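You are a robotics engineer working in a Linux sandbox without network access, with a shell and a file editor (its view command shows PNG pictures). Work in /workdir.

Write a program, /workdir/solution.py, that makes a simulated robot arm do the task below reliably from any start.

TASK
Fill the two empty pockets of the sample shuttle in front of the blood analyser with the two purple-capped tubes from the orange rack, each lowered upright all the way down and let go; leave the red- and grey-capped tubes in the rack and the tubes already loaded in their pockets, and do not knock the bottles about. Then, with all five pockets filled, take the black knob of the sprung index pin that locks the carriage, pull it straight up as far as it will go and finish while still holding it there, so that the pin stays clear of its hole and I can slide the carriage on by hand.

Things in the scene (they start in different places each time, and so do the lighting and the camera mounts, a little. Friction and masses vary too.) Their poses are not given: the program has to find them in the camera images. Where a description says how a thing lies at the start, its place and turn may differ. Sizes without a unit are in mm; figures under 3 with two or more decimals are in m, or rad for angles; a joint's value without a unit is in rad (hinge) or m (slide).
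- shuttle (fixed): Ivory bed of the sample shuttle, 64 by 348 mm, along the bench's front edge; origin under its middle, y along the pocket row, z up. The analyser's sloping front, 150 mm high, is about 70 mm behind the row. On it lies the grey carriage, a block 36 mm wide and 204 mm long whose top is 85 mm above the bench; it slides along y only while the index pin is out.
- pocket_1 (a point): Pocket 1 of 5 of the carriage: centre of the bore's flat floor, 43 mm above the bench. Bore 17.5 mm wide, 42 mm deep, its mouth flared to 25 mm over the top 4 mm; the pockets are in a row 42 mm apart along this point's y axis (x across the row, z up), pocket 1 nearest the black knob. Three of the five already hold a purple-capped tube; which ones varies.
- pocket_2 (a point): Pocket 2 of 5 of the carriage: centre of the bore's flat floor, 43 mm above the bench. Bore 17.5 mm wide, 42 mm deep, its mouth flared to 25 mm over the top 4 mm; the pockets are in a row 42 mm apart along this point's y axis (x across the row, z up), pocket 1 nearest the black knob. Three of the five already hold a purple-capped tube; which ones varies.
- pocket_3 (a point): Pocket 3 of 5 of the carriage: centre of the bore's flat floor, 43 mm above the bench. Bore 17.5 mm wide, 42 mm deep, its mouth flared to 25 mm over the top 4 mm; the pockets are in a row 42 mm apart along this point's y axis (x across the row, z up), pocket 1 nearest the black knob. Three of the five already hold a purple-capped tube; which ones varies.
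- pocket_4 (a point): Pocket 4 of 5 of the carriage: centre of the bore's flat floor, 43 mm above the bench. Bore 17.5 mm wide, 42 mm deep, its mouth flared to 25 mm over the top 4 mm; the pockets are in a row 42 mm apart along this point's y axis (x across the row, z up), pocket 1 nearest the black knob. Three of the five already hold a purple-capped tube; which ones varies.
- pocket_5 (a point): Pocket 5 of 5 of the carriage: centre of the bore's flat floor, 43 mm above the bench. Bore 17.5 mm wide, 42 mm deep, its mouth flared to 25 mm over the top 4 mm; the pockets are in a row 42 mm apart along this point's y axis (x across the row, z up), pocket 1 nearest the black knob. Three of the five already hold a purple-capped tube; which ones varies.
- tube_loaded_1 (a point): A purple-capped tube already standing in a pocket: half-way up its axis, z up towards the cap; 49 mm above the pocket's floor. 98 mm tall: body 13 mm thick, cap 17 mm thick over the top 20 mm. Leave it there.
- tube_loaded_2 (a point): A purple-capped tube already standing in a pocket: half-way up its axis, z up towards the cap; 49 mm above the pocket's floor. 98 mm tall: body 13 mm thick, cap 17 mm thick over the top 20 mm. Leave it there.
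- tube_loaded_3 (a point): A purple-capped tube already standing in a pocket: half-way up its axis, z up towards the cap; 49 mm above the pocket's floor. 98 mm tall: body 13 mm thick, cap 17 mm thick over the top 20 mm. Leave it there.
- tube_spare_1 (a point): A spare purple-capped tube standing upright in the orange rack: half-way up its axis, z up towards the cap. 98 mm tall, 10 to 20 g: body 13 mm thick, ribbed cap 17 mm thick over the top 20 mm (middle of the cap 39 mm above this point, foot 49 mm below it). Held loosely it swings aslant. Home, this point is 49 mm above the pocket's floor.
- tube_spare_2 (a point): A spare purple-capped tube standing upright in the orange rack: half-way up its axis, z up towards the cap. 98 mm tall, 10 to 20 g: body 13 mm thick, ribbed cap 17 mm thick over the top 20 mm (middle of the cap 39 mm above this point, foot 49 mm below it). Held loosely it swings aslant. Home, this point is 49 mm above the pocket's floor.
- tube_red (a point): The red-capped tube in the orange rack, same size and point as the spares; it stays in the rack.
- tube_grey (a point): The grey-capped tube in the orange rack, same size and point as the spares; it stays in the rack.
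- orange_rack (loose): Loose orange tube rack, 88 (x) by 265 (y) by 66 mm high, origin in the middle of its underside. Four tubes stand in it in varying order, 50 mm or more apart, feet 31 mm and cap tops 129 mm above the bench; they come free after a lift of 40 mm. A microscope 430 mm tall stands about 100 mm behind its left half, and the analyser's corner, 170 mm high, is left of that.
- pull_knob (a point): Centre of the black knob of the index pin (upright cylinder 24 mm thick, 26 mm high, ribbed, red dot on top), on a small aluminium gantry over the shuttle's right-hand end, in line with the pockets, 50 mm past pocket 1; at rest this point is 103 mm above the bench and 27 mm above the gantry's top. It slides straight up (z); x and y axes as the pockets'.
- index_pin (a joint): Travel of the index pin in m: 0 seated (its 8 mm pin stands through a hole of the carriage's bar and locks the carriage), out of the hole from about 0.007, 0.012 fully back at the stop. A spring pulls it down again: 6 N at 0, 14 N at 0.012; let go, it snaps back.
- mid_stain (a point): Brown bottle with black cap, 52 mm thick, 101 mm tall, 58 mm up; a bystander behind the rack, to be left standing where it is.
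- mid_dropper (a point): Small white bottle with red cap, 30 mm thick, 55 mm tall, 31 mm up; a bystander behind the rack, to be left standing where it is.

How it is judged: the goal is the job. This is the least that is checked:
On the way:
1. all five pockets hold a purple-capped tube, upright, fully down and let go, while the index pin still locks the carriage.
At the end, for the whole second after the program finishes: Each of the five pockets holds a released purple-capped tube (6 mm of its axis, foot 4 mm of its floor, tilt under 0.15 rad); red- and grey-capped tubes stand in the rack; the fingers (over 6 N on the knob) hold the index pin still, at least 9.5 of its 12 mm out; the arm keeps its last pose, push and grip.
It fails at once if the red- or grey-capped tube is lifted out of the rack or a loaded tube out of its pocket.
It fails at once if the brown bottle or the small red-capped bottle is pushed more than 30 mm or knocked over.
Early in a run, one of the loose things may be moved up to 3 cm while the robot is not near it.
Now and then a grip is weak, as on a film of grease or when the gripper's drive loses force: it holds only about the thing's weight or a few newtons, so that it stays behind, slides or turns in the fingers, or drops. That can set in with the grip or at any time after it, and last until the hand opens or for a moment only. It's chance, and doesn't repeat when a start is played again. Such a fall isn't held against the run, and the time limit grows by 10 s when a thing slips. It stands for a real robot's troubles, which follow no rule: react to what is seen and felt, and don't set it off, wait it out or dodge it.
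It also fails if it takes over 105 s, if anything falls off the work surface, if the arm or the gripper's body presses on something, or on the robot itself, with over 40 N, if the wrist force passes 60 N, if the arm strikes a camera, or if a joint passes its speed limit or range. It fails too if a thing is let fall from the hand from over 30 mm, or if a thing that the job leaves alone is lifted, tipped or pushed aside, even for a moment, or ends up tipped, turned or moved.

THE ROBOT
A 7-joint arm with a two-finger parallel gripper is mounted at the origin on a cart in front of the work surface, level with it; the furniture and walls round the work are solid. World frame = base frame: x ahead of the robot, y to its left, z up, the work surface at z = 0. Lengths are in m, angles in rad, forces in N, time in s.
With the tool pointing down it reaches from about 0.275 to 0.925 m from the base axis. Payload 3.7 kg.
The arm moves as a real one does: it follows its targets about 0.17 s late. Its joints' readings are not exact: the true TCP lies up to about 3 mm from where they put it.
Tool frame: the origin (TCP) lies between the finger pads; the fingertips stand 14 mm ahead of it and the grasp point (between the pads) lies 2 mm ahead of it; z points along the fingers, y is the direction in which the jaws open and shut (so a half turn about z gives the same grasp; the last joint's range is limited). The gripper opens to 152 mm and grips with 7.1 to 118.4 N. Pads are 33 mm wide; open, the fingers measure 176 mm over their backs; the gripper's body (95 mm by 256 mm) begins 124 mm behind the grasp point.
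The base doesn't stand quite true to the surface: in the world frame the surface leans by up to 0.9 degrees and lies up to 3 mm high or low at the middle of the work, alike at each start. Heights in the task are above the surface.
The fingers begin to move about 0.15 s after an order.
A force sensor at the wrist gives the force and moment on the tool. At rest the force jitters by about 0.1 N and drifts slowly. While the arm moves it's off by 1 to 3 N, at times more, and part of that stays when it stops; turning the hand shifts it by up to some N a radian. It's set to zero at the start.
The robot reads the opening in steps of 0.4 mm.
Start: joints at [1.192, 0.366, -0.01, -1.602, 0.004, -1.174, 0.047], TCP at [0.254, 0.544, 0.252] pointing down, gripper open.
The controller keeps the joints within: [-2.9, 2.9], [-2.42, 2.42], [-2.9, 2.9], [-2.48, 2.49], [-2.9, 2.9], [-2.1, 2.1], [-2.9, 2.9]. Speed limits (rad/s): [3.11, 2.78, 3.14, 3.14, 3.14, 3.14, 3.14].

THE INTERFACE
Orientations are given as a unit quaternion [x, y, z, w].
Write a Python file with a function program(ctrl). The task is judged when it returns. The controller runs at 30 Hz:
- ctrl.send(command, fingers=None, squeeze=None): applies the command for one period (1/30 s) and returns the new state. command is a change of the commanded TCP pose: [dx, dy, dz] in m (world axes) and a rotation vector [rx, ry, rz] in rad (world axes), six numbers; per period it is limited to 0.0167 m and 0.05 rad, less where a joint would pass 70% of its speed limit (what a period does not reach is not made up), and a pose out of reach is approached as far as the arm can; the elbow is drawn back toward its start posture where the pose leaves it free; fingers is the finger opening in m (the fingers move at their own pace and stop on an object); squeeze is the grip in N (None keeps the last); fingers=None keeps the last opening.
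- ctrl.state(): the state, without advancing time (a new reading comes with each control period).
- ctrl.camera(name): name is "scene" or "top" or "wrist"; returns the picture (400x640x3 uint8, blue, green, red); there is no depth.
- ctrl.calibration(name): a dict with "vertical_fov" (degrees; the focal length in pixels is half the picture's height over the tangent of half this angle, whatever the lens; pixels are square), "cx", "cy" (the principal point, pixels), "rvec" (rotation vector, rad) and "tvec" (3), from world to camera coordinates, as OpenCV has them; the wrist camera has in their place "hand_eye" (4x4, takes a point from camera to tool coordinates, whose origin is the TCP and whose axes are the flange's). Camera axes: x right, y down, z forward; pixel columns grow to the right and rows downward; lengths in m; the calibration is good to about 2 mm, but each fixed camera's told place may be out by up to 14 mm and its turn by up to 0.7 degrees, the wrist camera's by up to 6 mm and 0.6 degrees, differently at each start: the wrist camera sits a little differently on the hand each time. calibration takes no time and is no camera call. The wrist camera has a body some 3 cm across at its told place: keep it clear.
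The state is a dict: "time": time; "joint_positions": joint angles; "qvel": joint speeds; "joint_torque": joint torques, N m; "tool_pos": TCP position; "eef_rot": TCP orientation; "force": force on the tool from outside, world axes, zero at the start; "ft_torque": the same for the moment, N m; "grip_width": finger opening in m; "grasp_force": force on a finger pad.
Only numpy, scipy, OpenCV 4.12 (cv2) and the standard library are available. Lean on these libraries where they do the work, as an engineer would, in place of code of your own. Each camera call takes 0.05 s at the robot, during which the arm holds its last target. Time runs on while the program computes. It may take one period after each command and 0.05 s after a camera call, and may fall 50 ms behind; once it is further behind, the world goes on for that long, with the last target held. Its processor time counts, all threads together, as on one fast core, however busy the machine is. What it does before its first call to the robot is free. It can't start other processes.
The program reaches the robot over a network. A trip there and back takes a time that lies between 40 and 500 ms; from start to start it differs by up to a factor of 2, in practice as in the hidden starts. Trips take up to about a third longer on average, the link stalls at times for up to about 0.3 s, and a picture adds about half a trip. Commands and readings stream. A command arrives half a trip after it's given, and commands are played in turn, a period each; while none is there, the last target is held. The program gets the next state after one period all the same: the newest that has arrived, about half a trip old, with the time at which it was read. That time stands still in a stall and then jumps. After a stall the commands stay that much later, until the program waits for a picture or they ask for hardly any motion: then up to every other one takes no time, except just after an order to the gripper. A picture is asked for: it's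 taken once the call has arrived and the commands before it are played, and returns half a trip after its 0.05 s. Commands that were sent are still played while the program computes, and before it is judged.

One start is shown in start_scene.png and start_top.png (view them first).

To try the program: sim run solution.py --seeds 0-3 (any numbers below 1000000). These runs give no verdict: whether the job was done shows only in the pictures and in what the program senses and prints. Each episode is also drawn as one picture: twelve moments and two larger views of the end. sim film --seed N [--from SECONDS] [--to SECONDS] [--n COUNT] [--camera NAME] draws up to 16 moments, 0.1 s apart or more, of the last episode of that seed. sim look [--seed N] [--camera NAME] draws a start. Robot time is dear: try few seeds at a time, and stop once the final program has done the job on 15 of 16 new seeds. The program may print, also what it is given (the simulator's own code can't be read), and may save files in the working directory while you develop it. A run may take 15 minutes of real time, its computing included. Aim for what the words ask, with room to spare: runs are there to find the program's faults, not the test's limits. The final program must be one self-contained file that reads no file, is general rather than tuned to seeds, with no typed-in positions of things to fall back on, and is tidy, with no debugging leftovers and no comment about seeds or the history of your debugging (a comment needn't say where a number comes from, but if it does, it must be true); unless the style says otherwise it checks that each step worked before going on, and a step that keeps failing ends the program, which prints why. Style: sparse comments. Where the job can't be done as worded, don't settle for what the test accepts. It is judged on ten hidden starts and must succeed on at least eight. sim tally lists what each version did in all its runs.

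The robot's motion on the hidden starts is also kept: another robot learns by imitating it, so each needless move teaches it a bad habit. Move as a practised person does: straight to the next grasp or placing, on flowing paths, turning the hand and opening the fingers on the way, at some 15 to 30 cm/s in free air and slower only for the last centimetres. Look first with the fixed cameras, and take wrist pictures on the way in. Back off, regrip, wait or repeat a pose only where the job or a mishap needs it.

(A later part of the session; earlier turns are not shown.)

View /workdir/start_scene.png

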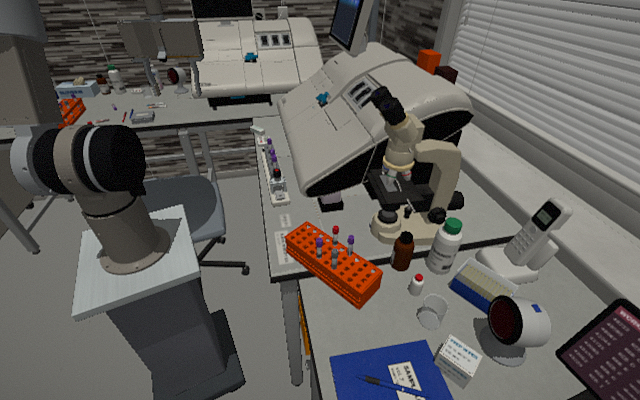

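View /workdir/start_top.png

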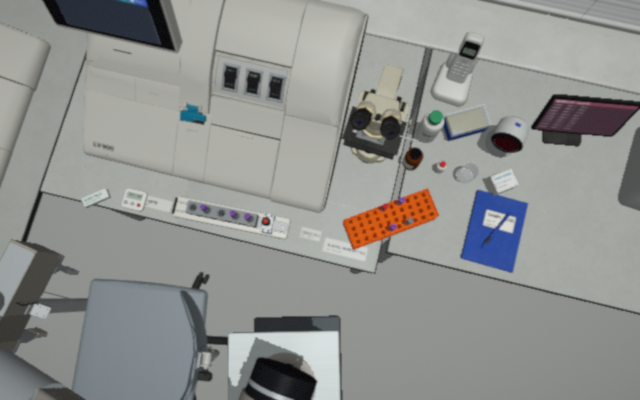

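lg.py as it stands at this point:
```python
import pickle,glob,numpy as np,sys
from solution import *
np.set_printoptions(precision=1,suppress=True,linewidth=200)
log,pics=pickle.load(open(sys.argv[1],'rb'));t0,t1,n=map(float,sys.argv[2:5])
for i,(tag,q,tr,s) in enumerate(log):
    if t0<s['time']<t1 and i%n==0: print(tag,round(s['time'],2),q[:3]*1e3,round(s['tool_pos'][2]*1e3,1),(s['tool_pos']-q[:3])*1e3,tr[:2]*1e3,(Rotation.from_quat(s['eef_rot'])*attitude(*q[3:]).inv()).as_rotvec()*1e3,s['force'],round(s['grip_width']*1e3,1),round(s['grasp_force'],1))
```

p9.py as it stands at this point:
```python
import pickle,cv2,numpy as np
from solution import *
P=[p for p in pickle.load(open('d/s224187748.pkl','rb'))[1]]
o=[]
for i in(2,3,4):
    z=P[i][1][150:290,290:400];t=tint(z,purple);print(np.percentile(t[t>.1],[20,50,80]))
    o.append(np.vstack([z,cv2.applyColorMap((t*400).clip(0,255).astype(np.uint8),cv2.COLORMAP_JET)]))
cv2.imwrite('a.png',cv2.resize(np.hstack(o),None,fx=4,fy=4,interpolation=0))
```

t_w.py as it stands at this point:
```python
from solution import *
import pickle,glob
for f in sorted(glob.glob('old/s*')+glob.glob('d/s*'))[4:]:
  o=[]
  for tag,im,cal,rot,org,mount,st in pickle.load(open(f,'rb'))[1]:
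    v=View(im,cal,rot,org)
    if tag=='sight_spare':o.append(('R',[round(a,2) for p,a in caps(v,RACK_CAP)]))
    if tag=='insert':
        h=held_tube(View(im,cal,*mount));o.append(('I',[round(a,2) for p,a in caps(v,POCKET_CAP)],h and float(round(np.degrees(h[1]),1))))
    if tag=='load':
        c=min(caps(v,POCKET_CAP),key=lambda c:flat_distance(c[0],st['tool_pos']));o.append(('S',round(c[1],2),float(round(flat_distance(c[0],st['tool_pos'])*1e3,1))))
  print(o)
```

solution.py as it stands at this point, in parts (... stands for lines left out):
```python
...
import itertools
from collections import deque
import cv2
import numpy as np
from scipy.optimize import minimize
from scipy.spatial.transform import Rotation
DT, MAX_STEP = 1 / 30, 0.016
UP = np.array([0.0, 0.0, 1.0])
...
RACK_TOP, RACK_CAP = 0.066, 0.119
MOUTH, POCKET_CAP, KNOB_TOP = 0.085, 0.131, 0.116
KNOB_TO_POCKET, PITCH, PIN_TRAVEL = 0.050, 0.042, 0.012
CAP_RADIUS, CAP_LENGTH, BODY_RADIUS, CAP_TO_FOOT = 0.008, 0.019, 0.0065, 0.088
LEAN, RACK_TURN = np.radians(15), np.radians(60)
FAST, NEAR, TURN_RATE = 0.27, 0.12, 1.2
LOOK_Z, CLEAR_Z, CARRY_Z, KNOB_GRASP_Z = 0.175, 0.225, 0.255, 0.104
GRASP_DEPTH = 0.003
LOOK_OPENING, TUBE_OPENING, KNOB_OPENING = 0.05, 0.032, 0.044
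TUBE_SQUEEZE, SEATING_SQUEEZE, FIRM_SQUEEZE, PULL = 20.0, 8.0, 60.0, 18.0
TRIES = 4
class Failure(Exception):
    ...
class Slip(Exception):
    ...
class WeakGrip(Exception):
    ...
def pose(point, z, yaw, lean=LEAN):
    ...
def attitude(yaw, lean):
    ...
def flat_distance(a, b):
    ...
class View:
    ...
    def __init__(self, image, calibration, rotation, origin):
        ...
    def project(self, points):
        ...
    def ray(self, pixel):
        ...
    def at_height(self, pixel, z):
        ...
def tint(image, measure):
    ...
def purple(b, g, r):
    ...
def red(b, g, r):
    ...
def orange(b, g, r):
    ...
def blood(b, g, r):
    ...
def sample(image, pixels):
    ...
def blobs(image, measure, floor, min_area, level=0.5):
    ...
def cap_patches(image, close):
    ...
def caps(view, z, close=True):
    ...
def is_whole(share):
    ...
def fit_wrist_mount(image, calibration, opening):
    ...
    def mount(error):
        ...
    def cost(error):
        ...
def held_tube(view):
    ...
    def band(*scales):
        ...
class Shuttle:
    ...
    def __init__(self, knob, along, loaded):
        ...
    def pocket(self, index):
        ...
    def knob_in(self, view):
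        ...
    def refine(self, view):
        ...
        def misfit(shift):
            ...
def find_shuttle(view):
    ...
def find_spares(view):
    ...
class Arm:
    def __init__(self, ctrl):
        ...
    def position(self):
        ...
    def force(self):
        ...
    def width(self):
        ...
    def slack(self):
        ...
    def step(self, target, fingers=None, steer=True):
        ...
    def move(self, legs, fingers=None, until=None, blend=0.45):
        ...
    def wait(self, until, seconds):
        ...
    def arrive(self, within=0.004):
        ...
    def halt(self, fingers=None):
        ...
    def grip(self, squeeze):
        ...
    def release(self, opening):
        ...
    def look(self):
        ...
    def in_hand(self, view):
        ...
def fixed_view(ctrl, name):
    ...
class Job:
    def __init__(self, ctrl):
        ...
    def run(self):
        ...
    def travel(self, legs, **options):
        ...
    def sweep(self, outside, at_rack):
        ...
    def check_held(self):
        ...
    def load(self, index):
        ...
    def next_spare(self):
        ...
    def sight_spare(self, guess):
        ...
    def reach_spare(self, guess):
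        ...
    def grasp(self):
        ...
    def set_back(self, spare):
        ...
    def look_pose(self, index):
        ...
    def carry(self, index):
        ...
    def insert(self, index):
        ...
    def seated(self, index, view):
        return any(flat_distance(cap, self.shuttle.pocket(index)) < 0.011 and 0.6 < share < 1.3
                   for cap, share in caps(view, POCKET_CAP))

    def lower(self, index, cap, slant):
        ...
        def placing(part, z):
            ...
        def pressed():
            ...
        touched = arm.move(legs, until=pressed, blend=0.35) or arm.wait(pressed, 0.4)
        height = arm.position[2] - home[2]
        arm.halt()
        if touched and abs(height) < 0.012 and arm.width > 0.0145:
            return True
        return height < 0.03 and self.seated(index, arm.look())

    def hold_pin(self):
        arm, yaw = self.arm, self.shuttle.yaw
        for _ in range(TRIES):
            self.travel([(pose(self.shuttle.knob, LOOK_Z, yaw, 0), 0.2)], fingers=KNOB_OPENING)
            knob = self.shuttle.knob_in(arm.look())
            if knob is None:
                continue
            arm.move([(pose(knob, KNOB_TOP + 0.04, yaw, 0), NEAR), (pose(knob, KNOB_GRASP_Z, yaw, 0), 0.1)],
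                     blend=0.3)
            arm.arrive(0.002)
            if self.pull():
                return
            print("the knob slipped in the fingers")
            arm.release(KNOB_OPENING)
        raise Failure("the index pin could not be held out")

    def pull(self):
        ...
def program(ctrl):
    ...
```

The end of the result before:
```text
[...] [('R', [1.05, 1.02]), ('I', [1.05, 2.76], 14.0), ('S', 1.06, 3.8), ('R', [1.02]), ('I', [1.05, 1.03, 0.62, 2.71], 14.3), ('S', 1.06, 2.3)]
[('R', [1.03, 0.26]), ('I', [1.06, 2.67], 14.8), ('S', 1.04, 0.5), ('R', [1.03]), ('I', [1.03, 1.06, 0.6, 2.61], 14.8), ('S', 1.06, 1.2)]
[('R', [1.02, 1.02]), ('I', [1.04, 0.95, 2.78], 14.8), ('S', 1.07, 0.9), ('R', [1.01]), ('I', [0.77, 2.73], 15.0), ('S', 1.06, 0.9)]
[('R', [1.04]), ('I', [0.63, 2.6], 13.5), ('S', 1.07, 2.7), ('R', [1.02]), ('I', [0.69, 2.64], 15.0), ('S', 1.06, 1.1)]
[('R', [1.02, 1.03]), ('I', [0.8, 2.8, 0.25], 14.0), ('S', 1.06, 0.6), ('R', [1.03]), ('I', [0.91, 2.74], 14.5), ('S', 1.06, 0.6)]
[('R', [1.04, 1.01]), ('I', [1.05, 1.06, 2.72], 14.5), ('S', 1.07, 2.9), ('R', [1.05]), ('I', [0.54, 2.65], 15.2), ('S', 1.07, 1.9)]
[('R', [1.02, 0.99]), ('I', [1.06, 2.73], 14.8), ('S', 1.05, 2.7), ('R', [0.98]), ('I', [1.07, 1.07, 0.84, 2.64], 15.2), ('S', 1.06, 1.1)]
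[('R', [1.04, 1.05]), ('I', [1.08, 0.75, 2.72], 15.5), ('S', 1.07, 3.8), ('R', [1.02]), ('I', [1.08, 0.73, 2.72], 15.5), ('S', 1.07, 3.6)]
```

```bash
cd /workdir; sed -i "s/glob.glob('old\/s\*')+//; s/\[4:\]//" t_w.py; python3 t_w.py; mv d/s* old/; cat solution.py wrap.py inj1.py > i1.py; sim run i1.py --seeds 8-9
```

```text
[('R', [1.04, 1.0]), ('I', [1.05, 1.02, 2.75], 14.3)]
[('R', [1.03, 1.02]), ('R', [1.02, 1.02]), ('I', [1.06, 2.62], 16.2), ('S', 1.04, 8.0), ('R', [1.02]), ('R', [1.03])]
[('R', [1.03]), ('R', [1.03, 0.32, 1.03]), ('I', [1.05, 2.63], 14.8), ('S', 1.05, 2.4), ('R', [1.0])]
seed 8: ran (49.05 s)
  peaks (forces smoothed over 0.04 s; joint_speed as a share of its limit): {'wrist_N': 37.25, 'joint_speed': 0.25}
  printed:
      caps [([0.4207, -0.3238], 1.04), ([0.4822, -0.3298], 1.0)]
      held (np.float64(-6.5), np.float64(14.3))
      shift [-3.   3.7] [([-0.1, 133.9], 1.05), ([0.1, 176.1], 1.02), ([25.7, 299.1], 2.74)] None
      lower 4 False z 166.3 maxF on way [0.5 0.7 1.6] end [-1.5 -0.8 37. ] t 12.4
    the tube caught on the pocket's mouth
      held (np.float64(-23.2), np.float64(15.5))
      shift [-0.8  1.7] [([-0.1, 134.0], 1.05), ([0.1, 176.0], 1.01), ([23.3, 319.8], 3.34)] None
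      lower 4 True z 108.0 maxF on way [0.5 0.9 1.7] end [ 0.3 -0.1 14.9] t 17.4
      caps [([0.4804, -0.3309], 0.98)]
    the tube slipped out of the fingers
      caps [([0.48, -0.3296], 0.97)]
      held (np.float64(-4.3), np.float64(15.2))
      shift [-0.8 -0.7] [([0.3, 49.9], 1.02), ([0.0, 130.8], 0.61), ([24.4, 174.5], 2.66)] [-0.3  0.1]
      lower 1 True z 129.4 maxF on way [0.7 0.6 1.2] end [ 0.8 -0.5 16.8] t 34.3
      pull False [ -5.5   0.6 -13.8] rise 17.7 0.024
    the knob slipped in the fingers
      pull True [  5.5   5.9 -24.3] rise 11.8 0.023200000000000002
    done: five pockets filled, index pin held at its stop
    d/s224395884.pkl
      carry grip min 0.0
seed 9: ran (43.54 s)
  peaks (forces smoothed over 0.04 s; joint_speed as a share of its limit): {'wrist_N': 38.53, 'joint_speed': 0.26}
  printed:
      caps [([0.4408, -0.3686], 1.03), ([0.5012, -0.3565], 1.02)]
      held (np.float64(-6.8), np.float64(15.0))
      shift [-14.8 -12.3] [([0.0, 134.0], 1.05), ([33.9, 314.4], 2.71)] None
      lower 4 False z 165.6 maxF on way [0.9 0.4 1.6] end [-2.2 -0.8 38.9] t 12.2
    the tube caught on the pocket's mouth
      held (np.float64(-12.6), np.float64(14.5))
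      shift [-0.8  0.6] [([0.0, 134.0], 1.06), ([20.3, 306.5], 2.85)] None
      lower 4 True z 118.6 maxF on way [0.9 0.8 0.8] end [-0.4 -0.3 11.5] t 16.5
      caps [([0.4993, -0.3554], 1.02)]
      held (np.float64(3.4), np.float64(3.5))
      shift [ 0.6 -0.3] [([0.0, 91.9], 1.06), ([-0.0, 134.1], 1.06), ([2.1, 212.0], 0.58), ([19.9, 248.5], 2.29)] None
      lower 3 True z 128.2 maxF on way [2.9 1.2 1.7] end [ 0.2  1.  13.8] t 31.6
      pull False [ 1.9 -4.8  2.4] rise -0.4 0.024
    the knob slipped in the fingers
      pull True [  4.8   3.6 -23.5] rise 12.1 0.023200000000000002
    done: five pockets filled, index pin held at its stop
    d/s224378861.pkl
      carry grip min 19.977251244708896
seed 8 drawn, picture: /workdir/pics/film_31_8.png
seed 9 drawn, picture: /workdir/pics/film_31_9.png
2 run
```

```bash
cd /workdir; cat > ed.py <<'E'
s=open('solution.py').read()
def rep(a,b):
    global s
    assert s.count(a)==1,a
    s=s.replace(a,b)
def between(a,b,new):
    global s
    i=s.index(a); j=s.index(b,i); s=s[:i]+new+s[j:]
between("    def hold_pin","    def pull",'''    def sight_knob(self):
        for attempt in range(TRIES):
            above = pose(self.shuttle.knob, LOOK_Z + 0.015 * attempt, self.shuttle.yaw, 0)
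            self.travel([(above, 0.2)], fingers=KNOB_OPENING)
            knob = self.shuttle.knob_in(self.arm.look())
            if knob is not None:
                return knob
        raise Failure("the knob is not seen")

    def hold_pin(self):
        arm, knob, yaw = self.arm, self.sight_knob(), self.shuttle.yaw
        at_knob = (pose(knob, KNOB_GRASP_Z, yaw, 0), 0.1)
        legs = [(pose(knob, KNOB_TOP + 0.04, yaw, 0), NEAR), at_knob]
        for _ in range(TRIES):
            arm.move(legs, blend=0.3)
            arm.arrive(0.0025)
            if self.pull():
                return
            print("the knob slipped in the fingers")
            arm.release(KNOB_OPENING)
            legs = [at_knob]
        raise Failure("the index pin could not be held out")

''')
rep("self.shuttle.pocket(index)) < 0.011","self.shuttle.pocket(index)) < 0.015")
open('solution.py','w').write(s)
E
python3 ed.py; sed -n 1,60p solution.py; echo ......; sed -n '/^class Arm/,$p' solution.py; awk 'length>120' solution.py
```

```text
"""Load two purple-capped tubes into the sample shuttle, then hold its index pin out.

A hand pose is (x, y, z, yaw, lean). Lean tips the hand about the jaw axis, towards the wrist camera's
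side: it keeps the gripper's body off the microscope and shows the camera the whole of a held tube.
"""
import itertools
from collections import deque

import cv2
import numpy as np
from scipy.optimize import minimize
from scipy.spatial.transform import Rotation

DT, MAX_STEP = 1 / 30, 0.016
UP = np.array([0.0, 0.0, 1.0])

# Sizes and heights above the bench; a cap's height is that of its middle.
RACK_TOP, RACK_CAP = 0.066, 0.119
MOUTH, POCKET_CAP, KNOB_TOP = 0.085, 0.131, 0.116
KNOB_TO_POCKET, PITCH, PIN_TRAVEL = 0.050, 0.042, 0.012
CAP_RADIUS, CAP_LENGTH, BODY_RADIUS, CAP_TO_FOOT = 0.008, 0.019, 0.0065, 0.088

LEAN, RACK_TURN = np.radians(15), np.radians(60)
FAST, NEAR, TURN_RATE = 0.27, 0.12, 1.2
LOOK_Z, CLEAR_Z, CARRY_Z, KNOB_GRASP_Z = 0.175, 0.225, 0.255, 0.104
GRASP_DEPTH = 0.003
LOOK_OPENING, TUBE_OPENING, KNOB_OPENING = 0.05, 0.032, 0.044
TUBE_SQUEEZE, SEATING_SQUEEZE, FIRM_SQUEEZE, PULL = 20.0, 8.0, 60.0, 18.0
TRIES = 4


class Failure(Exception):
    """The job cannot go on."""


class Slip(Exception):
    """The tube has left the fingers."""


class WeakGrip(Exception):
    """The grip has gone slack while the tube is still in its hole."""


def pose(point, z, yaw, lean=LEAN):
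    return np.array([point[0], point[1], z, yaw, lean])


def attitude(yaw, lean):
    return Rotation.from_euler("ZXY", [yaw, np.pi, -lean])


def flat_distance(a, b):
    return np.linalg.norm(a[:2] - b[:2])


# ---------------------------------------------------------------- vision

class View:
    """A picture with the pose of the camera that took it."""

......
class Arm:
    def __init__(self, ctrl):
        self.ctrl, self.state = ctrl, ctrl.state()
        self.sent, self.sent_attitude = self.position.copy(), Rotation.from_quat(self.state["eef_rot"])
        heading = self.sent_attitude.apply([1, 0, 0])
        self.pose = pose(self.sent, self.sent[2], np.arctan2(heading[1], heading[0]), 0)
        self.recent = deque([self.pose] * 15, maxlen=15)
        self.trim, self.squeeze, self.fresh = np.zeros(3), None, True
        self.calibration = ctrl.calibration("wrist")
        self.mount = fit_wrist_mount(ctrl.camera("wrist"), self.calibration, self.width)

    @property
    def position(self):
        return np.asarray(self.state["tool_pos"])

    @property
    def force(self):
        return np.asarray(self.state["force"])

    @property
    def width(self):
        return self.state["grip_width"]

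    @property
    def slack(self):
        return self.state["grasp_force"] < 4.0

    def step(self, target, fingers=None, steer=True):
        """One period. Joint friction lets the hand stray sideways; steering trims that out."""
        if steer and flat_distance(target, self.recent[0]) < 0.002:
            self.trim[:2] += 0.05 * np.clip(target[:2] - self.position[:2], -0.002, 0.002)
            self.trim = np.clip(self.trim, -0.004, 0.004)
        elif steer:
            self.trim *= 0.95
        shift, turned = target[:3] + self.trim - self.sent, attitude(*target[3:])
        shift *= MAX_STEP / max(np.linalg.norm(shift), MAX_STEP)
        command = np.r_[shift, (turned * self.sent_attitude.inv()).as_rotvec()]
        state = self.ctrl.send(command, fingers=fingers, squeeze=self.squeeze)
        self.state, self.fresh = state, state["time"] > self.state["time"]
        self.sent, self.sent_attitude, self.pose = self.sent + shift, turned, target
        self.recent.append(target)

    def move(self, legs, fingers=None, until=None, blend=0.45):
        """Flow through (pose, speed) legs with rounded corners; True if `until` cut the move short."""
        points, times = [self.pose], [0.0]
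        for point, speed in legs:
            change = point - points[-1]
            times.append(times[-1] + max(np.linalg.norm(change[:3]) / speed,
                                         np.linalg.norm(change[3:]) / TURN_RATE, 1e-4))
            points.append(point)
        count = round(blend / DT)
        window = np.hanning(count + 3)[1:-1]
        clock = np.arange(1 - count, np.ceil(times[-1] / DT) + count + 1) * DT
        path = [np.convolve(np.interp(clock, times, column), window / window.sum(), "valid")
                for column in np.transpose(points)]
        for target in np.transpose(path):
            self.step(target, fingers)
            if until and until():
                return True
        return False

    def wait(self, until, seconds):
        for _ in range(round(seconds / DT)):
            if until():
                return True
            self.step(self.pose)
        return until()

    def arrive(self, within=0.004):
        if not self.wait(lambda: np.linalg.norm(self.position - self.pose[:3]) < within, 2.5):
            raise Failure("the hand does not reach its target")

    def halt(self, fingers=None):
        """Stop a descent by taking the target back up to where the hand is."""
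        self.step(pose(self.pose, self.position[2], *self.pose[3:]), fingers)

    def grip(self, squeeze):
        self.squeeze = squeeze
        self.step(self.pose, fingers=0.0)
        self.wait(lambda: self.state["grasp_force"] > 0.3 or self.width < 0.005, 1.5)
        self.step(self.pose)

    def release(self, opening):
        self.step(self.pose, fingers=opening)
        if not self.wait(lambda: self.width > opening - 0.008, 2.0):
            raise Failure("the fingers do not open")

    def look(self):
        """A wrist picture from the pose last commanded."""
        self.arrive()
        image = self.ctrl.camera("wrist")
        self.state = self.ctrl.state()
        hand = Rotation.from_quat(self.state["eef_rot"]).as_matrix()
        return View(image, self.calibration, hand @ self.mount[0], self.position + hand @ self.mount[1])

    def in_hand(self, view):
        return View(view.image, self.calibration, *self.mount)


def fixed_view(ctrl, name):
    calibration = ctrl.calibration(name)
    rotation = Rotation.from_rotvec(np.ravel(calibration["rvec"])).inv().as_matrix()
    return View(ctrl.camera(name), calibration, rotation, -rotation @ np.ravel(calibration["tvec"]))


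# ---------------------------------------------------------------- the job

class Job:
    def __init__(self, ctrl):
        for _ in range(TRIES):
            view = fixed_view(ctrl, "top")
            self.shuttle, self.spares = find_shuttle(view), find_spares(view)
            if self.shuttle and len(self.spares) == 2:
                break
        else:
            raise Failure("the top camera does not show the shuttle and two spare tubes")
        self.ctrl, self.arm = ctrl, Arm(ctrl)
        self.rack_yaw = self.shuttle.yaw - RACK_TURN
        self.exit = []

    def run(self):
        # Far pocket first: the camera then sees only tubes that stand centred in their pockets.
        for index in sorted(set(range(5)) - self.shuttle.loaded, reverse=True):
            self.load(index)
        self.hold_pin()

    def travel(self, legs, **options):
        """Move, first rising clear of whatever was last let go."""
        legs, self.exit = self.exit + legs, []
        return self.arm.move(legs, **options)

    def sweep(self, outside, at_rack):
        """Poses on an arc to the rack that stays in front of the analyser and the microscope."""
        depth = (at_rack[:3] - self.shuttle.knob) @ self.shuttle.back
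        corner = at_rack.copy()
        corner[:3] -= max(depth + 0.01, 0) * self.shuttle.back
        corner[2] = max(outside[2], at_rack[2]) + 0.01
        return [(1 - t) ** 2 * outside + 2 * t * (1 - t) * corner + t ** 2 * at_rack for t in np.linspace(0, 1, 16)]

    def check_held(self):
        if self.arm.width < 0.010:
            raise Slip
        if self.arm.slack:
            if self.arm.pose[2] < RACK_CAP + 0.03:
                raise WeakGrip
            self.arm.squeeze = FIRM_SQUEEZE

    def load(self, index):
        arm, spare = self.arm, self.next_spare()
        start = self.exit[-1][0] if self.exit else arm.pose
        arc = self.sweep(start, pose(spare, LOOK_Z, self.rack_yaw))
        self.travel([(point, FAST) for point in arc], fingers=LOOK_OPENING)
        spare = self.reach_spare(spare)
        for _ in range(TRIES):
            try:
                self.grasp()
                self.carry(index)
                self.insert(index)
                break
            except WeakGrip:
                print("the grip is weak: setting the tube back to take it again")
                self.set_back(spare)
            except Slip:
                print("the tube slipped out of the fingers")
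                if flat_distance(arm.position, self.shuttle.pocket(index)) < 0.02:
                    arm.halt(TUBE_OPENING)
                    break
                if flat_distance(arm.position, spare) > 0.03:
                    raise Failure("the tube fell on the way and is no longer upright")
                arm.move([(pose(spare, max(arm.pose[2], LOOK_Z), self.rack_yaw), NEAR)], fingers=LOOK_OPENING)
                spare = self.reach_spare(spare)
        else:
            raise Failure("the tube keeps slipping in the fingers")
        arm.release(TUBE_OPENING)
        if not self.seated(index, arm.look()):
            raise Failure(f"the tube does not stand in pocket {index + 1}")
        self.exit = [(pose(arm.pose, max(arm.pose[2], LOOK_Z + 0.005), *arm.pose[3:]), 0.18)]

    def next_spare(self):
        spares = self.spares or find_spares(fixed_view(self.ctrl, "top"))
        if not spares:
            raise Failure("no spare tube is seen in the rack")
        return spares[0]

    def sight_spare(self, guess):
        """Place the spare nearest the guess with the wrist camera, and note the other one if it shows."""
        for _ in range(TRIES):
            seen = sorted((cap for cap in caps(self.arm.look(), RACK_CAP) if flat_distance(cap[0], guess) < 0.13),
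                          key=lambda cap: flat_distance(cap[0], guess))
            if not seen:
                self.arm.move([(self.arm.pose + (0, 0, 0.015, 0, 0), NEAR)], fingers=2 * LOOK_OPENING)
                continue
            guess, share = seen[0]
            if is_whole(share):
                self.spares = [place for place, _ in seen[1:]]
                return guess
            self.arm.move([(pose(guess, LOOK_Z, self.rack_yaw), NEAR)])
        raise Failure("no purple-capped tube stands where it was seen in the rack")

    def reach_spare(self, guess):
        spare, yaw = self.sight_spare(guess), self.rack_yaw
        legs = [(pose(spare, RACK_CAP + 0.04, yaw), NEAR), (pose(spare, RACK_CAP - GRASP_DEPTH, yaw), 0.08)]
        self.arm.move(legs, fingers=TUBE_OPENING, blend=0.3)
        self.arm.arrive(0.003)
        return spare

    def grasp(self):
        self.arm.grip(TUBE_SQUEEZE)
        self.check_held()
        if self.arm.width > 0.021:
            raise Failure("the fingers closed on something wider than a cap")

    def set_back(self, spare):
        arm, legs = self.arm, [(pose(spare, RACK_CAP - GRASP_DEPTH, self.rack_yaw), 0.06)]
        arm.squeeze = SEATING_SQUEEZE
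        arm.move(legs, blend=0.2)
        arm.arrive()
        arm.release(TUBE_OPENING)

    def look_pose(self, index):
        """Just behind the pocket, where the tube's foot shows against a plain ground."""
        return pose(self.shuttle.pocket(index) + 0.03 * self.shuttle.back, CARRY_Z, self.shuttle.yaw)

    def carry(self, index):
        here, yaw = self.arm.pose, self.rack_yaw
        arc = self.sweep(self.look_pose(index), pose(here, CLEAR_Z + 0.01, yaw))[::-1]
        legs = [(pose(here, here[2] + 0.03, yaw), 0.08), (arc[0], 0.2)] + [(point, FAST) for point in arc[1:]]
        self.arm.move(legs, until=self.check_held)

    def insert(self, index):
        arm = self.arm
        for _ in range(TRIES):
            view = arm.look()
            self.check_held()
            tube = held_tube(arm.in_hand(view))
            if tube is None or not self.shuttle.refine(view):
                arm.move([(self.look_pose(index) - np.r_[0.02 * self.shuttle.along, 0, 0], NEAR)])
                continue
            if self.lower(index, *tube):
                return
            print("the tube caught on the pocket's mouth")
            arm.squeeze = TUBE_SQUEEZE
            arm.move([(pose(arm.pose, CARRY_Z - 0.01, *arm.pose[3:]), NEAR), (self.look_pose(index), NEAR)],
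                     until=self.check_held)
        raise Failure(f"the tube does not go into pocket {index + 1}")

    def seated(self, index, view):
        return any(flat_distance(cap, self.shuttle.pocket(index)) < 0.015 and 0.6 < share < 1.3
                   for cap, share in caps(view, POCKET_CAP))

    def lower(self, index, cap, slant):
        """Lower the tube, stood upright, until it rests on the pocket's floor; False if it stops short."""
        arm, yaw, pocket = self.arm, self.shuttle.yaw, self.shuttle.pocket(index)
        lean = np.clip(slant, 0, np.radians(30))
        foot = cap + CAP_TO_FOOT * np.array([np.sin(slant), 0, np.cos(slant)])

        def placing(part, z):
            offset = attitude(yaw, lean).apply(part)
            return pose(pocket - offset, z - offset[2], yaw, lean)

        home = placing(cap, POCKET_CAP)
        legs = [(placing(foot, POCKET_CAP + 0.02), 0.15), (placing(foot, MOUTH + 0.018), NEAR),
                (placing(foot, MOUTH - 0.005), 0.045), (placing(cap, POCKET_CAP + 0.004), 0.05),
                (placing(cap, POCKET_CAP - 0.016), 0.015)]
        free = deque([arm.force[2]], maxlen=15)

        def pressed():
            if arm.width < 0.010:
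                raise Slip
            height = arm.position[2] - home[2]
            push = arm.force[2] - np.median(free)
            if height > 0.052:
                free.append(arm.force[2])
            elif height < 0.025:
                arm.squeeze = SEATING_SQUEEZE
            return push > (9 if height > 0.012 else 3)

        touched = arm.move(legs, until=pressed, blend=0.35) or arm.wait(pressed, 0.4)
        height = arm.position[2] - home[2]
        arm.halt()
        if touched and abs(height) < 0.012 and arm.width > 0.0145:
            return True
        return height < 0.03 and self.seated(index, arm.look())

    def sight_knob(self):
        for attempt in range(TRIES):
            above = pose(self.shuttle.knob, LOOK_Z + 0.015 * attempt, self.shuttle.yaw, 0)
            self.travel([(above, 0.2)], fingers=KNOB_OPENING)
            knob = self.shuttle.knob_in(self.arm.look())
            if knob is not None:
                return knob
        raise Failure("the knob is not seen")

    def hold_pin(self):
        arm, knob, yaw = self.arm, self.sight_knob(), self.shuttle.yaw
        at_knob = (pose(knob, KNOB_GRASP_Z, yaw, 0), 0.1)
        legs = [(pose(knob, KNOB_TOP + 0.04, yaw, 0), NEAR), at_knob]
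        for _ in range(TRIES):
            arm.move(legs, blend=0.3)
            arm.arrive(0.0025)
            if self.pull():
                return
            print("the knob slipped in the fingers")
            arm.release(KNOB_OPENING)
            legs = [at_knob]
        raise Failure("the index pin could not be held out")

    def pull(self):
        """Grip the knob and pull until the force is well over the spring's, yielding sideways."""
        arm = self.arm
        free = arm.force.copy()
        arm.grip(FIRM_SQUEEZE)
        start, steady = arm.position[2], 0
        for _ in range(round(10 / DT)):
            load = arm.force - free
            tension, rise = -load[2], arm.position[2] - start
            slipped = rise > PIN_TRAVEL + 0.006 or (rise > 0.006 and tension < 3)
            if slipped or arm.slack or not 0.019 < arm.width < 0.028:
                return False
            at_stop = tension > PULL and rise > PIN_TRAVEL - 0.001
            steady = steady + arm.fresh if at_stop else 0
            if steady * DT > 0.5:
                return True

            # The stop is stiff and the arm late: count the commands under way, and creep the last bit.
            under_way = arm.pose[2] - arm.recent[-10][2]
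            lift = np.clip(5 * (PIN_TRAVEL - rise - under_way), 0.0012, 0.025)
            if at_stop or tension > PULL + 8:
                lift = -0.003 if tension > PULL + 16 else 0.0
            sideways = np.zeros(2) if at_stop else np.clip(0.0003 * load[:2], -0.004, 0.004)
            arm.step(arm.pose + np.r_[sideways, lift, 0, 0] * DT * arm.fresh, steer=False)
        return False


def program(ctrl):
    try:
        Job(ctrl).run()
        print("done: five pockets filled, index pin held at its stop")
    except Failure as failure:
        print(f"stopped: {failure}")
```

```bash
cd /workdir; cat > ed.py <<'E'
s=open('solution.py').read()
def rep(a,b):
    global s
    assert s.count(a)==1,a
    s=s.replace(a,b)
rep("return pose(pocket - offset, z - offset[2], yaw, lean)","return pose(pocket - offset, max(z - offset[2], MOUTH + TIP_ROOM), yaw, lean)")
rep("GRASP_DEPTH = 0.003\n","GRASP_DEPTH, TIP_ROOM = 0.003, 0.020\n")
rep('''        free = deque([arm.force[2]], maxlen=15)
''','''        free = deque([arm.force[2]], maxlen=15)
        if not arm.slack:
            arm.squeeze = TUBE_SQUEEZE
''')
rep("(rise > 0.006 and tension < 3)","(rise > 0.004 and tension < 7 * rise / PIN_TRAVEL)")
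rep("the tube fell on the way and is no longer upright","the tube fell on the way, and a fallen tube cannot be stood up again")
rep('''def fixed_view(ctrl, name):
    calibration = ctrl.calibration(name)''','''def top_view(ctrl):
    calibration = ctrl.calibration("top")''')
rep("ctrl.camera(name)",'ctrl.camera("top")')
rep('fixed_view(ctrl, "top")','top_view(ctrl)')
rep('fixed_view(self.ctrl, "top")','top_view(self.ctrl)')
open('solution.py','w').write(s)
E
python3 ed.py; python3 -c "import solution"; sim run solution.py --seeds 2000-2007 | grep -v drawn
```

```text
seed 2000: ran (25.55 s)
  peaks (forces smoothed over 0.04 s; joint_speed as a share of its limit): {'wrist_N': 15.18, 'joint_speed': 0.31}
  printed:
    the tube caught on the pocket's mouth
    stopped: no purple-capped tube stands where it was seen in the rack
seed 2001: ran (37.53 s)
  peaks (forces smoothed over 0.04 s; joint_speed as a share of its limit): {'wrist_N': 33.68, 'joint_speed': 0.25}
  printed:
    the tube caught on the pocket's mouth
    done: five pockets filled, index pin held at its stop
seed 2002: ran (31.51 s)
  peaks (forces smoothed over 0.04 s; joint_speed as a share of its limit): {'wrist_N': 37.27, 'joint_speed': 0.27}
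  printed:
    done: five pockets filled, index pin held at its stop
seed 2003: ran (31.17 s)
  peaks (forces smoothed over 0.04 s; joint_speed as a share of its limit): {'wrist_N': 45.93, 'joint_speed': 0.27}
  printed:
    done: five pockets filled, index pin held at its stop
seed 2004: ran (31.72 s)
  peaks (forces smoothed over 0.04 s; joint_speed as a share of its limit): {'wrist_N': 30.63, 'joint_speed': 0.25}
  printed:
    done: five pockets filled, index pin held at its stop
seed 2005: ran (39.32 s)
  peaks (forces smoothed over 0.04 s; joint_speed as a share of its limit): {'wrist_N': 30.81, 'joint_speed': 0.25}
  printed:
    the tube caught on the pocket's mouth
    done: five pockets filled, index pin held at its stop
seed 2006: ran (33.99 s)
  peaks (forces smoothed over 0.04 s; joint_speed as a share of its limit): {'wrist_N': 32.88, 'joint_speed': 0.24}
  printed:
    done: five pockets filled, index pin held at its stop
seed 2007: ran (31.67 s)
  peaks (forces smoothed over 0.04 s; joint_speed as a share of its limit): {'wrist_N': 36.93, 'joint_speed': 0.29}
  printed:
    done: five pockets filled, index pin held at its stop
8 run
```

```bash
cd /workdir; sim film --seed 2000 --from 9 --to 25 --n 16 --camera wrist; cat solution.py wrap.py > dev.py; mv d/s* old/; sim run dev.py --seeds 2001,2005 | grep -v drawn
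```

```text
picture: /workdir/pics/part_2_2000.png
seed 2001: ran (37.53 s)
  peaks (forces smoothed over 0.04 s; joint_speed as a share of its limit): {'wrist_N': 33.68, 'joint_speed': 0.25}
  printed:
      caps [([0.458, -0.2863], 1.05), ([0.4939, -0.3583], 1.04)]
      held (np.float64(-5.6), np.float64(14.0))
      shift [  1.8 -17.2] [([-0.8, 49.4], 1.09), ([0.8, 176.6], 1.07), ([23.1, 236.8], 2.79)] None
      lower 2 False z 161.2 maxF on way [0.6 0.6 1.1] end [-0.5  0.6  0. ] t 12.2
    the tube caught on the pocket's mouth
      held (np.float64(-5.3), np.float64(13.5))
      shift [-1.6  1.3] [([0.0, 50.0], 1.07), ([0.7, 173.7], 0.67), ([27.6, 216.8], 2.76)] None
      lower 2 True z 125.4 maxF on way [0.7 0.6 1. ] end [ 0.1  0.  15.6] t 17.1
      caps [([0.4927, -0.3579], 1.04)]
      held (np.float64(-3.1), np.float64(14.8))
      shift [0.  0.1] [([0.4, 50.1], 1.07), ([1.5, 129.5], 0.71), ([25.7, 172.6], 2.75)] [-0.4 -0.1]
      lower 1 True z 127.6 maxF on way [0.7 0.8 1.5] end [ 0.7 -0.1 14.2] t 29.1
      pull True [  8.    1.1 -29.6] rise 11.4 0.023200000000000002
    done: five pockets filled, index pin held at its stop
    d/s224646461.pkl
      carry grip min 19.934068070724607
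seed 2005: ran (38.48 s)
  peaks (forces smoothed over 0.04 s; joint_speed as a share of its limit): {'wrist_N': 28.99, 'joint_speed': 0.25}
  printed:
      caps [([0.507, -0.3692], 1.06), ([0.5205, -0.3266], 0.23)]
      held (np.float64(-4.3), np.float64(14.5))
      shift [ -1.  -13.3] [([0.0, 134.0], 1.09), ([21.1, 309.5], 2.69)] None
      lower 4 False z 161.4 maxF on way [0.5 0.6 1.6] end [-0.3  0.2 -1. ] t 12.8
    the tube caught on the pocket's mouth
      held (np.float64(-4.1), np.float64(14.0))
      shift [-1.4  2.2] [([0.0, 134.0], 1.07), ([21.8, 293.1], 2.65)] None
      lower 4 True z 125.3 maxF on way [0.6 0.7 1.7] end [ 0.1 -0.  16.3] t 17.4
      caps [([0.5185, -0.3201], 0.99)]
      held (np.float64(-3.4), np.float64(14.3))
      shift [ 0.3 -0.7] [([-0.2, 91.9], 1.07), ([0.2, 134.1], 1.07), ([1.0, 211.2], 0.52), ([20.2, 252.8], 2.65)] None
      lower 3 True z 127.4 maxF on way [1.5 1.1 8.8] end [ 0.4  0.6 13.2] t 30.0
      pull True [  7.9  -1.6 -27.8] rise 11.8 0.023200000000000002
    done: five pockets filled, index pin held at its stop
    d/s224648762.pkl
      carry grip min 19.933490557596087
2 run
```

View /workdir/pics/part_2_2000.png

```bash
cd /workdir; python3 lg.py d/s224646461.pkl 9.7 12.6 1 | awk 'NR<22||NR>62'; cat > p9.py <<'E'
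import pickle,cv2,numpy as np,glob
from solution import *
o=[]
for f in sorted(glob.glob('d/s*')):
  for tag,im,cal,rot,org,mount,st in pickle.load(open(f,'rb'))[1]:
    if tag=='insert': o.append(cv2.resize(im[:280,300:420],None,fx=2.6,fy=3.2,interpolation=cv2.INTER_CUBIC)); print(st['time'],st['qvel'].round(3))
cv2.imwrite('a.png',np.hstack(o))
E
python3 p9.py
```

View /workdir/a.png

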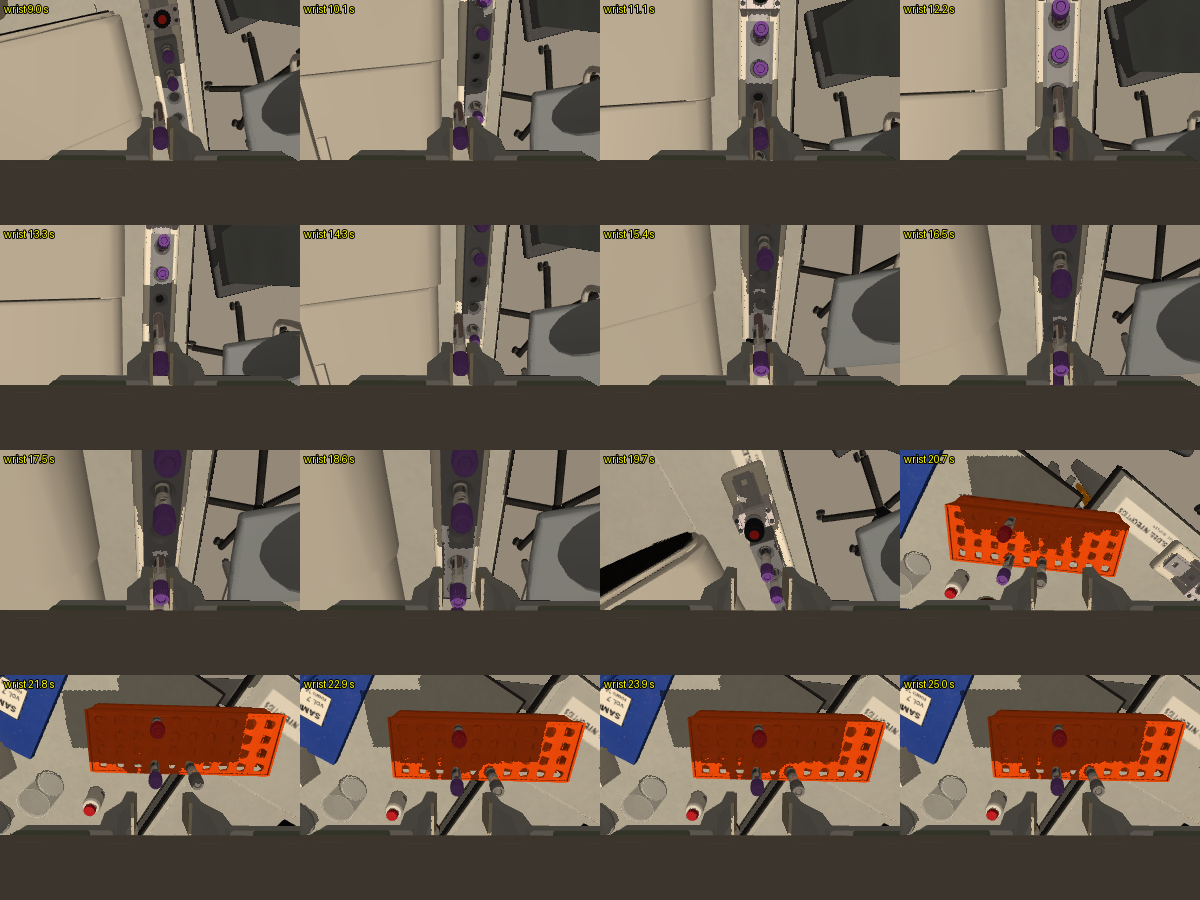

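```text
carry 9.72 [514.  102.1 255. ] 257.7 [-18.  -39.3   2.7] [ 0.  -0.1] [  -2.6   -0.  -111.7] [ 2.5 -2.3 -0.5] 16.0 20.0
carry 9.77 [514.1 102.2 255. ] 257.5 [-14.2 -30.3   2.5] [ 0. -0.] [ -2.3  -0.3 -86.5] [ 2.  -1.5 -0.1] 16.0 20.0
carry 9.81 [514.1 102.2 255. ] 257.2 [-10.7 -22.1   2.2] [ 0. -0.] [ -2.   -0.4 -64. ] [ 3.2 -1.   0.1] 16.0 20.0
insert 9.84 [514.1 102.2 255. ] 256.8 [ -8.3 -16.5   1.8] [ 0. -0.] [ -1.7  -0.2 -48.5] [ 2.6 -0.9  0.4] 16.0 20.0
insert 9.88 [514.1 102.2 255. ] 256.4 [ -6.3 -11.8   1.4] [ 0. -0.] [ -1.5   0.3 -35.6] [ 3.  -0.4  0.1] 16.0 20.0
insert 9.91 [514.1 102.2 255. ] 256.0 [-4.7 -8.   1. ] [ 0. -0.] [ -1.3   0.8 -25.1] [ 3.  -0.6 -0.4] 16.0 20.0
insert 9.93 [514.1 102.2 255. ] 255.7 [-3.8 -5.8  0.7] [ 0. -0.] [ -1.2   1.2 -18.9] [ 3.4 -0.9 -0.8] 16.0 20.0
insert 9.97 [514.1 102.2 255. ] 255.4 [-2.6 -3.1  0.4] [ 0. -0.] [ -1.2   1.7 -11.2] [ 2.7 -1.5 -0.9] 16.0 20.0
insert 10.0 [514.1 102.2 255. ] 255.3 [-2.1 -1.9  0.3] [ 0. -0.] [-1.3  1.8 -7.7] [ 2.4 -2.6 -0.5] 16.0 20.0
lower 10.33 [514.  102.2 255. ] 255.9 [0.1 0.5 0.9] [ 0. -0.] [-3.  -0.1  2.7] [ 2.1 -2.3 -0.2] 16.0 20.0
lower 10.37 [513.8 102.1 254.8] 255.8 [0.4 0.3 1. ] [ 0. -0.] [-3.1 -0.1  2.2] [ 2.3 -2.3 -0.2] 16.0 20.0
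lower 10.41 [513.3 101.9 254.5] 255.8 [0.9 0.2 1.3] [ 0. -0.] [-2.9 -0.1  1.8] [ 2.2 -2.3 -0.4] 16.0 20.0
lower 10.44 [512.3 101.6 253.7] 255.8 [2.  0.4 2. ] [ 0. -0.] [-2.4 -0.2  1.6] [ 2.2 -2.1 -0.4] 16.0 20.0
lower 10.47 [510.6 101.  252.6] 255.7 [3.7 0.9 3.2] [ 0. -0.] [-1.6 -0.4  1.5] [ 2.2 -2.  -0.2] 16.0 20.0
lower 10.51 [508.3 100.3 251. ] 255.7 [6.  1.6 4.7] [ 0. -0.] [-0.4 -0.6  1.4] [ 2.1 -2.  -0.3] 16.0 20.0
lower 10.53 [505.4  99.3 249. ] 255.7 [9.  2.5 6.7] [ 0. -0.] [ 1.2 -1.   1.4] [ 2.  -2.1 -0.2] 16.0 20.0
lower 10.57 [501.9  98.2 246.6] 255.7 [12.4  3.6  9.1] [ 0. -0.] [ 2.9 -1.5  1.4] [ 2.4 -2.   0. ] 16.0 20.0
lower 10.61 [498.2  96.9 244. ] 255.6 [16.   4.7 11.6] [ 0. -0.] [ 4.8 -1.9  1.5] [ 2.2 -1.9 -0.3] 16.0 20.0
lower 10.62 [494.5  95.7 241.2] 255.6 [19.7  5.9 14.4] [ 0. -0.] [ 6.6 -2.3  1.6] [ 2.5 -2.  -0.4] 16.0 20.0
lower 10.62 [491.2  94.6 238.3] 255.6 [23.1  7.  17.3] [ 0. -0.] [ 8.5 -2.8  1.6] [ 2.5 -2.  -0.4] 16.0 20.0
lower 10.62 [488.3  93.6 235.2] 255.6 [26.   8.  20.4] [ 0. -0.] [10.  -3.1  1.6] [ 2.5 -2.  -0.4] 16.0 20.0
lower 12.11 [482.6  91.8 139.3] 164.4 [-0.4 -0.  25. ] [-0.9 -0.6] [-1.3 -0.2 -0. ] [ 1.6 -2.1 -0. ] 16.0 20.0
lower 12.14 [482.6  91.8 137.7] 162.9 [-0.4  0.1 25.2] [-0.9 -0.6] [-1.1 -0.1 -0.1] [ 0.3 -1.5 11. ] 16.0 19.9
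lower 12.18 [482.6  91.8 162.9] 161.2 [-0.5  0.1 -1.6] [-0.9 -0.6] [-1.  -0.  -0.1] [ 1.7 -1.7 -0.8] 16.0 20.0
insert 12.21 [482.6  91.8 162.9] 159.6 [-0.5  0.1 -3.3] [-0.8 -0.6] [-1.1  0.   0. ] [ 2.  -1.  -0.2] 16.0 20.0
insert 12.23 [482.6  91.8 163. ] 158.3 [-0.6  0.1 -4.7] [-0.8 -0.6] [-1.1  0.1  0.1] [ 1.5 -1.9 -0.2] 16.0 20.0
insert 12.28 [482.6  91.8 163.2] 156.1 [-0.7  0.  -7.1] [-0.8 -0.6] [-1.2  0.3  0.1] [ 1.8 -1.7 -0.2] 16.0 20.0
insert 12.3 [482.6  91.8 163.7] 154.9 [-0.7  0.  -8.9] [-0.7 -0.6] [-1.2  0.4  0.1] [ 2.  -1.3 -0.3] 16.0 20.0
insert 12.34 [482.6  91.8 164.6] 152.7 [ -0.7  -0.  -11.8] [-0.7 -0.6] [-1.2  0.5  0.1] [ 1.5 -1.2  0.2] 16.0 20.0
insert 12.38 [482.6  91.8 165.8] 151.0 [ -0.7  -0.  -14.8] [-0.7 -0.6] [-1.2  0.6  0.1] [ 2.4 -1.3  0.1] 16.0 20.0
insert 12.41 [482.6  91.8 167.6] 149.4 [ -0.7  -0.1 -18.2] [-0.6 -0.6] [-1.2  0.6  0.1] [ 2.4 -1.5 -0. ] 16.0 20.0
insert 12.42 [482.6  91.8 169.8] 149.0 [ -0.7  -0.1 -20.9] [-0.6 -0.6] [-1.2  0.6  0.1] [ 2.5 -1.3  0.1] 16.0 20.0
insert 12.42 [482.6  91.8 172.6] 149.0 [ -0.7  -0.1 -23.6] [-0.6 -0.6] [-1.2  0.6  0.1] [ 2.5 -1.3  0.1] 16.0 20.0
insert 12.42 [482.6  91.8 175.7] 149.0 [ -0.7  -0.1 -26.8] [-0.5 -0.6] [-1.2  0.6  0.1] [ 2.5 -1.3  0.1] 16.0 20.0
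insert 12.42 [482.6  91.8 179.2] 149.0 [ -0.7  -0.1 -30.3] [-0.5 -0.6] [-1.2  0.6  0.1] [ 2.5 -1.3  0.1] 16.0 20.0
insert 12.42 [482.6  91.8 183. ] 149.0 [ -0.7  -0.1 -34. ] [-0.5 -0.6] [-1.2  0.6  0.1] [ 2.5 -1.3  0.1] 16.0 20.0
insert 12.42 [482.6  91.8 186.9] 149.0 [ -0.7  -0.1 -37.9] [-0.4 -0.6] [-1.2  0.6  0.1] [ 2.5 -1.3  0.1] 16.0 20.0
insert 12.42 [482.6  91.8 190.9] 149.0 [ -0.7  -0.1 -41.9] [-0.4 -0.6] [-1.2  0.6  0.1] [ 2.5 -1.3  0.1] 16.0 20.0
insert 12.42 [482.6  91.8 194.9] 149.0 [ -0.7  -0.1 -45.9] [-0.3 -0.6] [-1.2  0.6  0.1] [ 2.5 -1.3  0.1] 16.0 20.0
10.3083 [ 0.027  0.007 -0.056  0.009 -0.    -0.001 -0.007]
14.4583 [ 0.001  0.004 -0.006  0.003  0.004 -0.    -0.001]
26.4833 [ 0.055  0.014 -0.059  0.015  0.    -0.002 -0.006]
11.0167 [ 0.044  0.012 -0.065  0.012  0.    -0.002 -0.016]
14.6083 [-0.     0.003 -0.012  0.004  0.026 -0.002 -0.006]
27.2667 [ 0.049  0.013 -0.06   0.013  0.    -0.002 -0.009]
```

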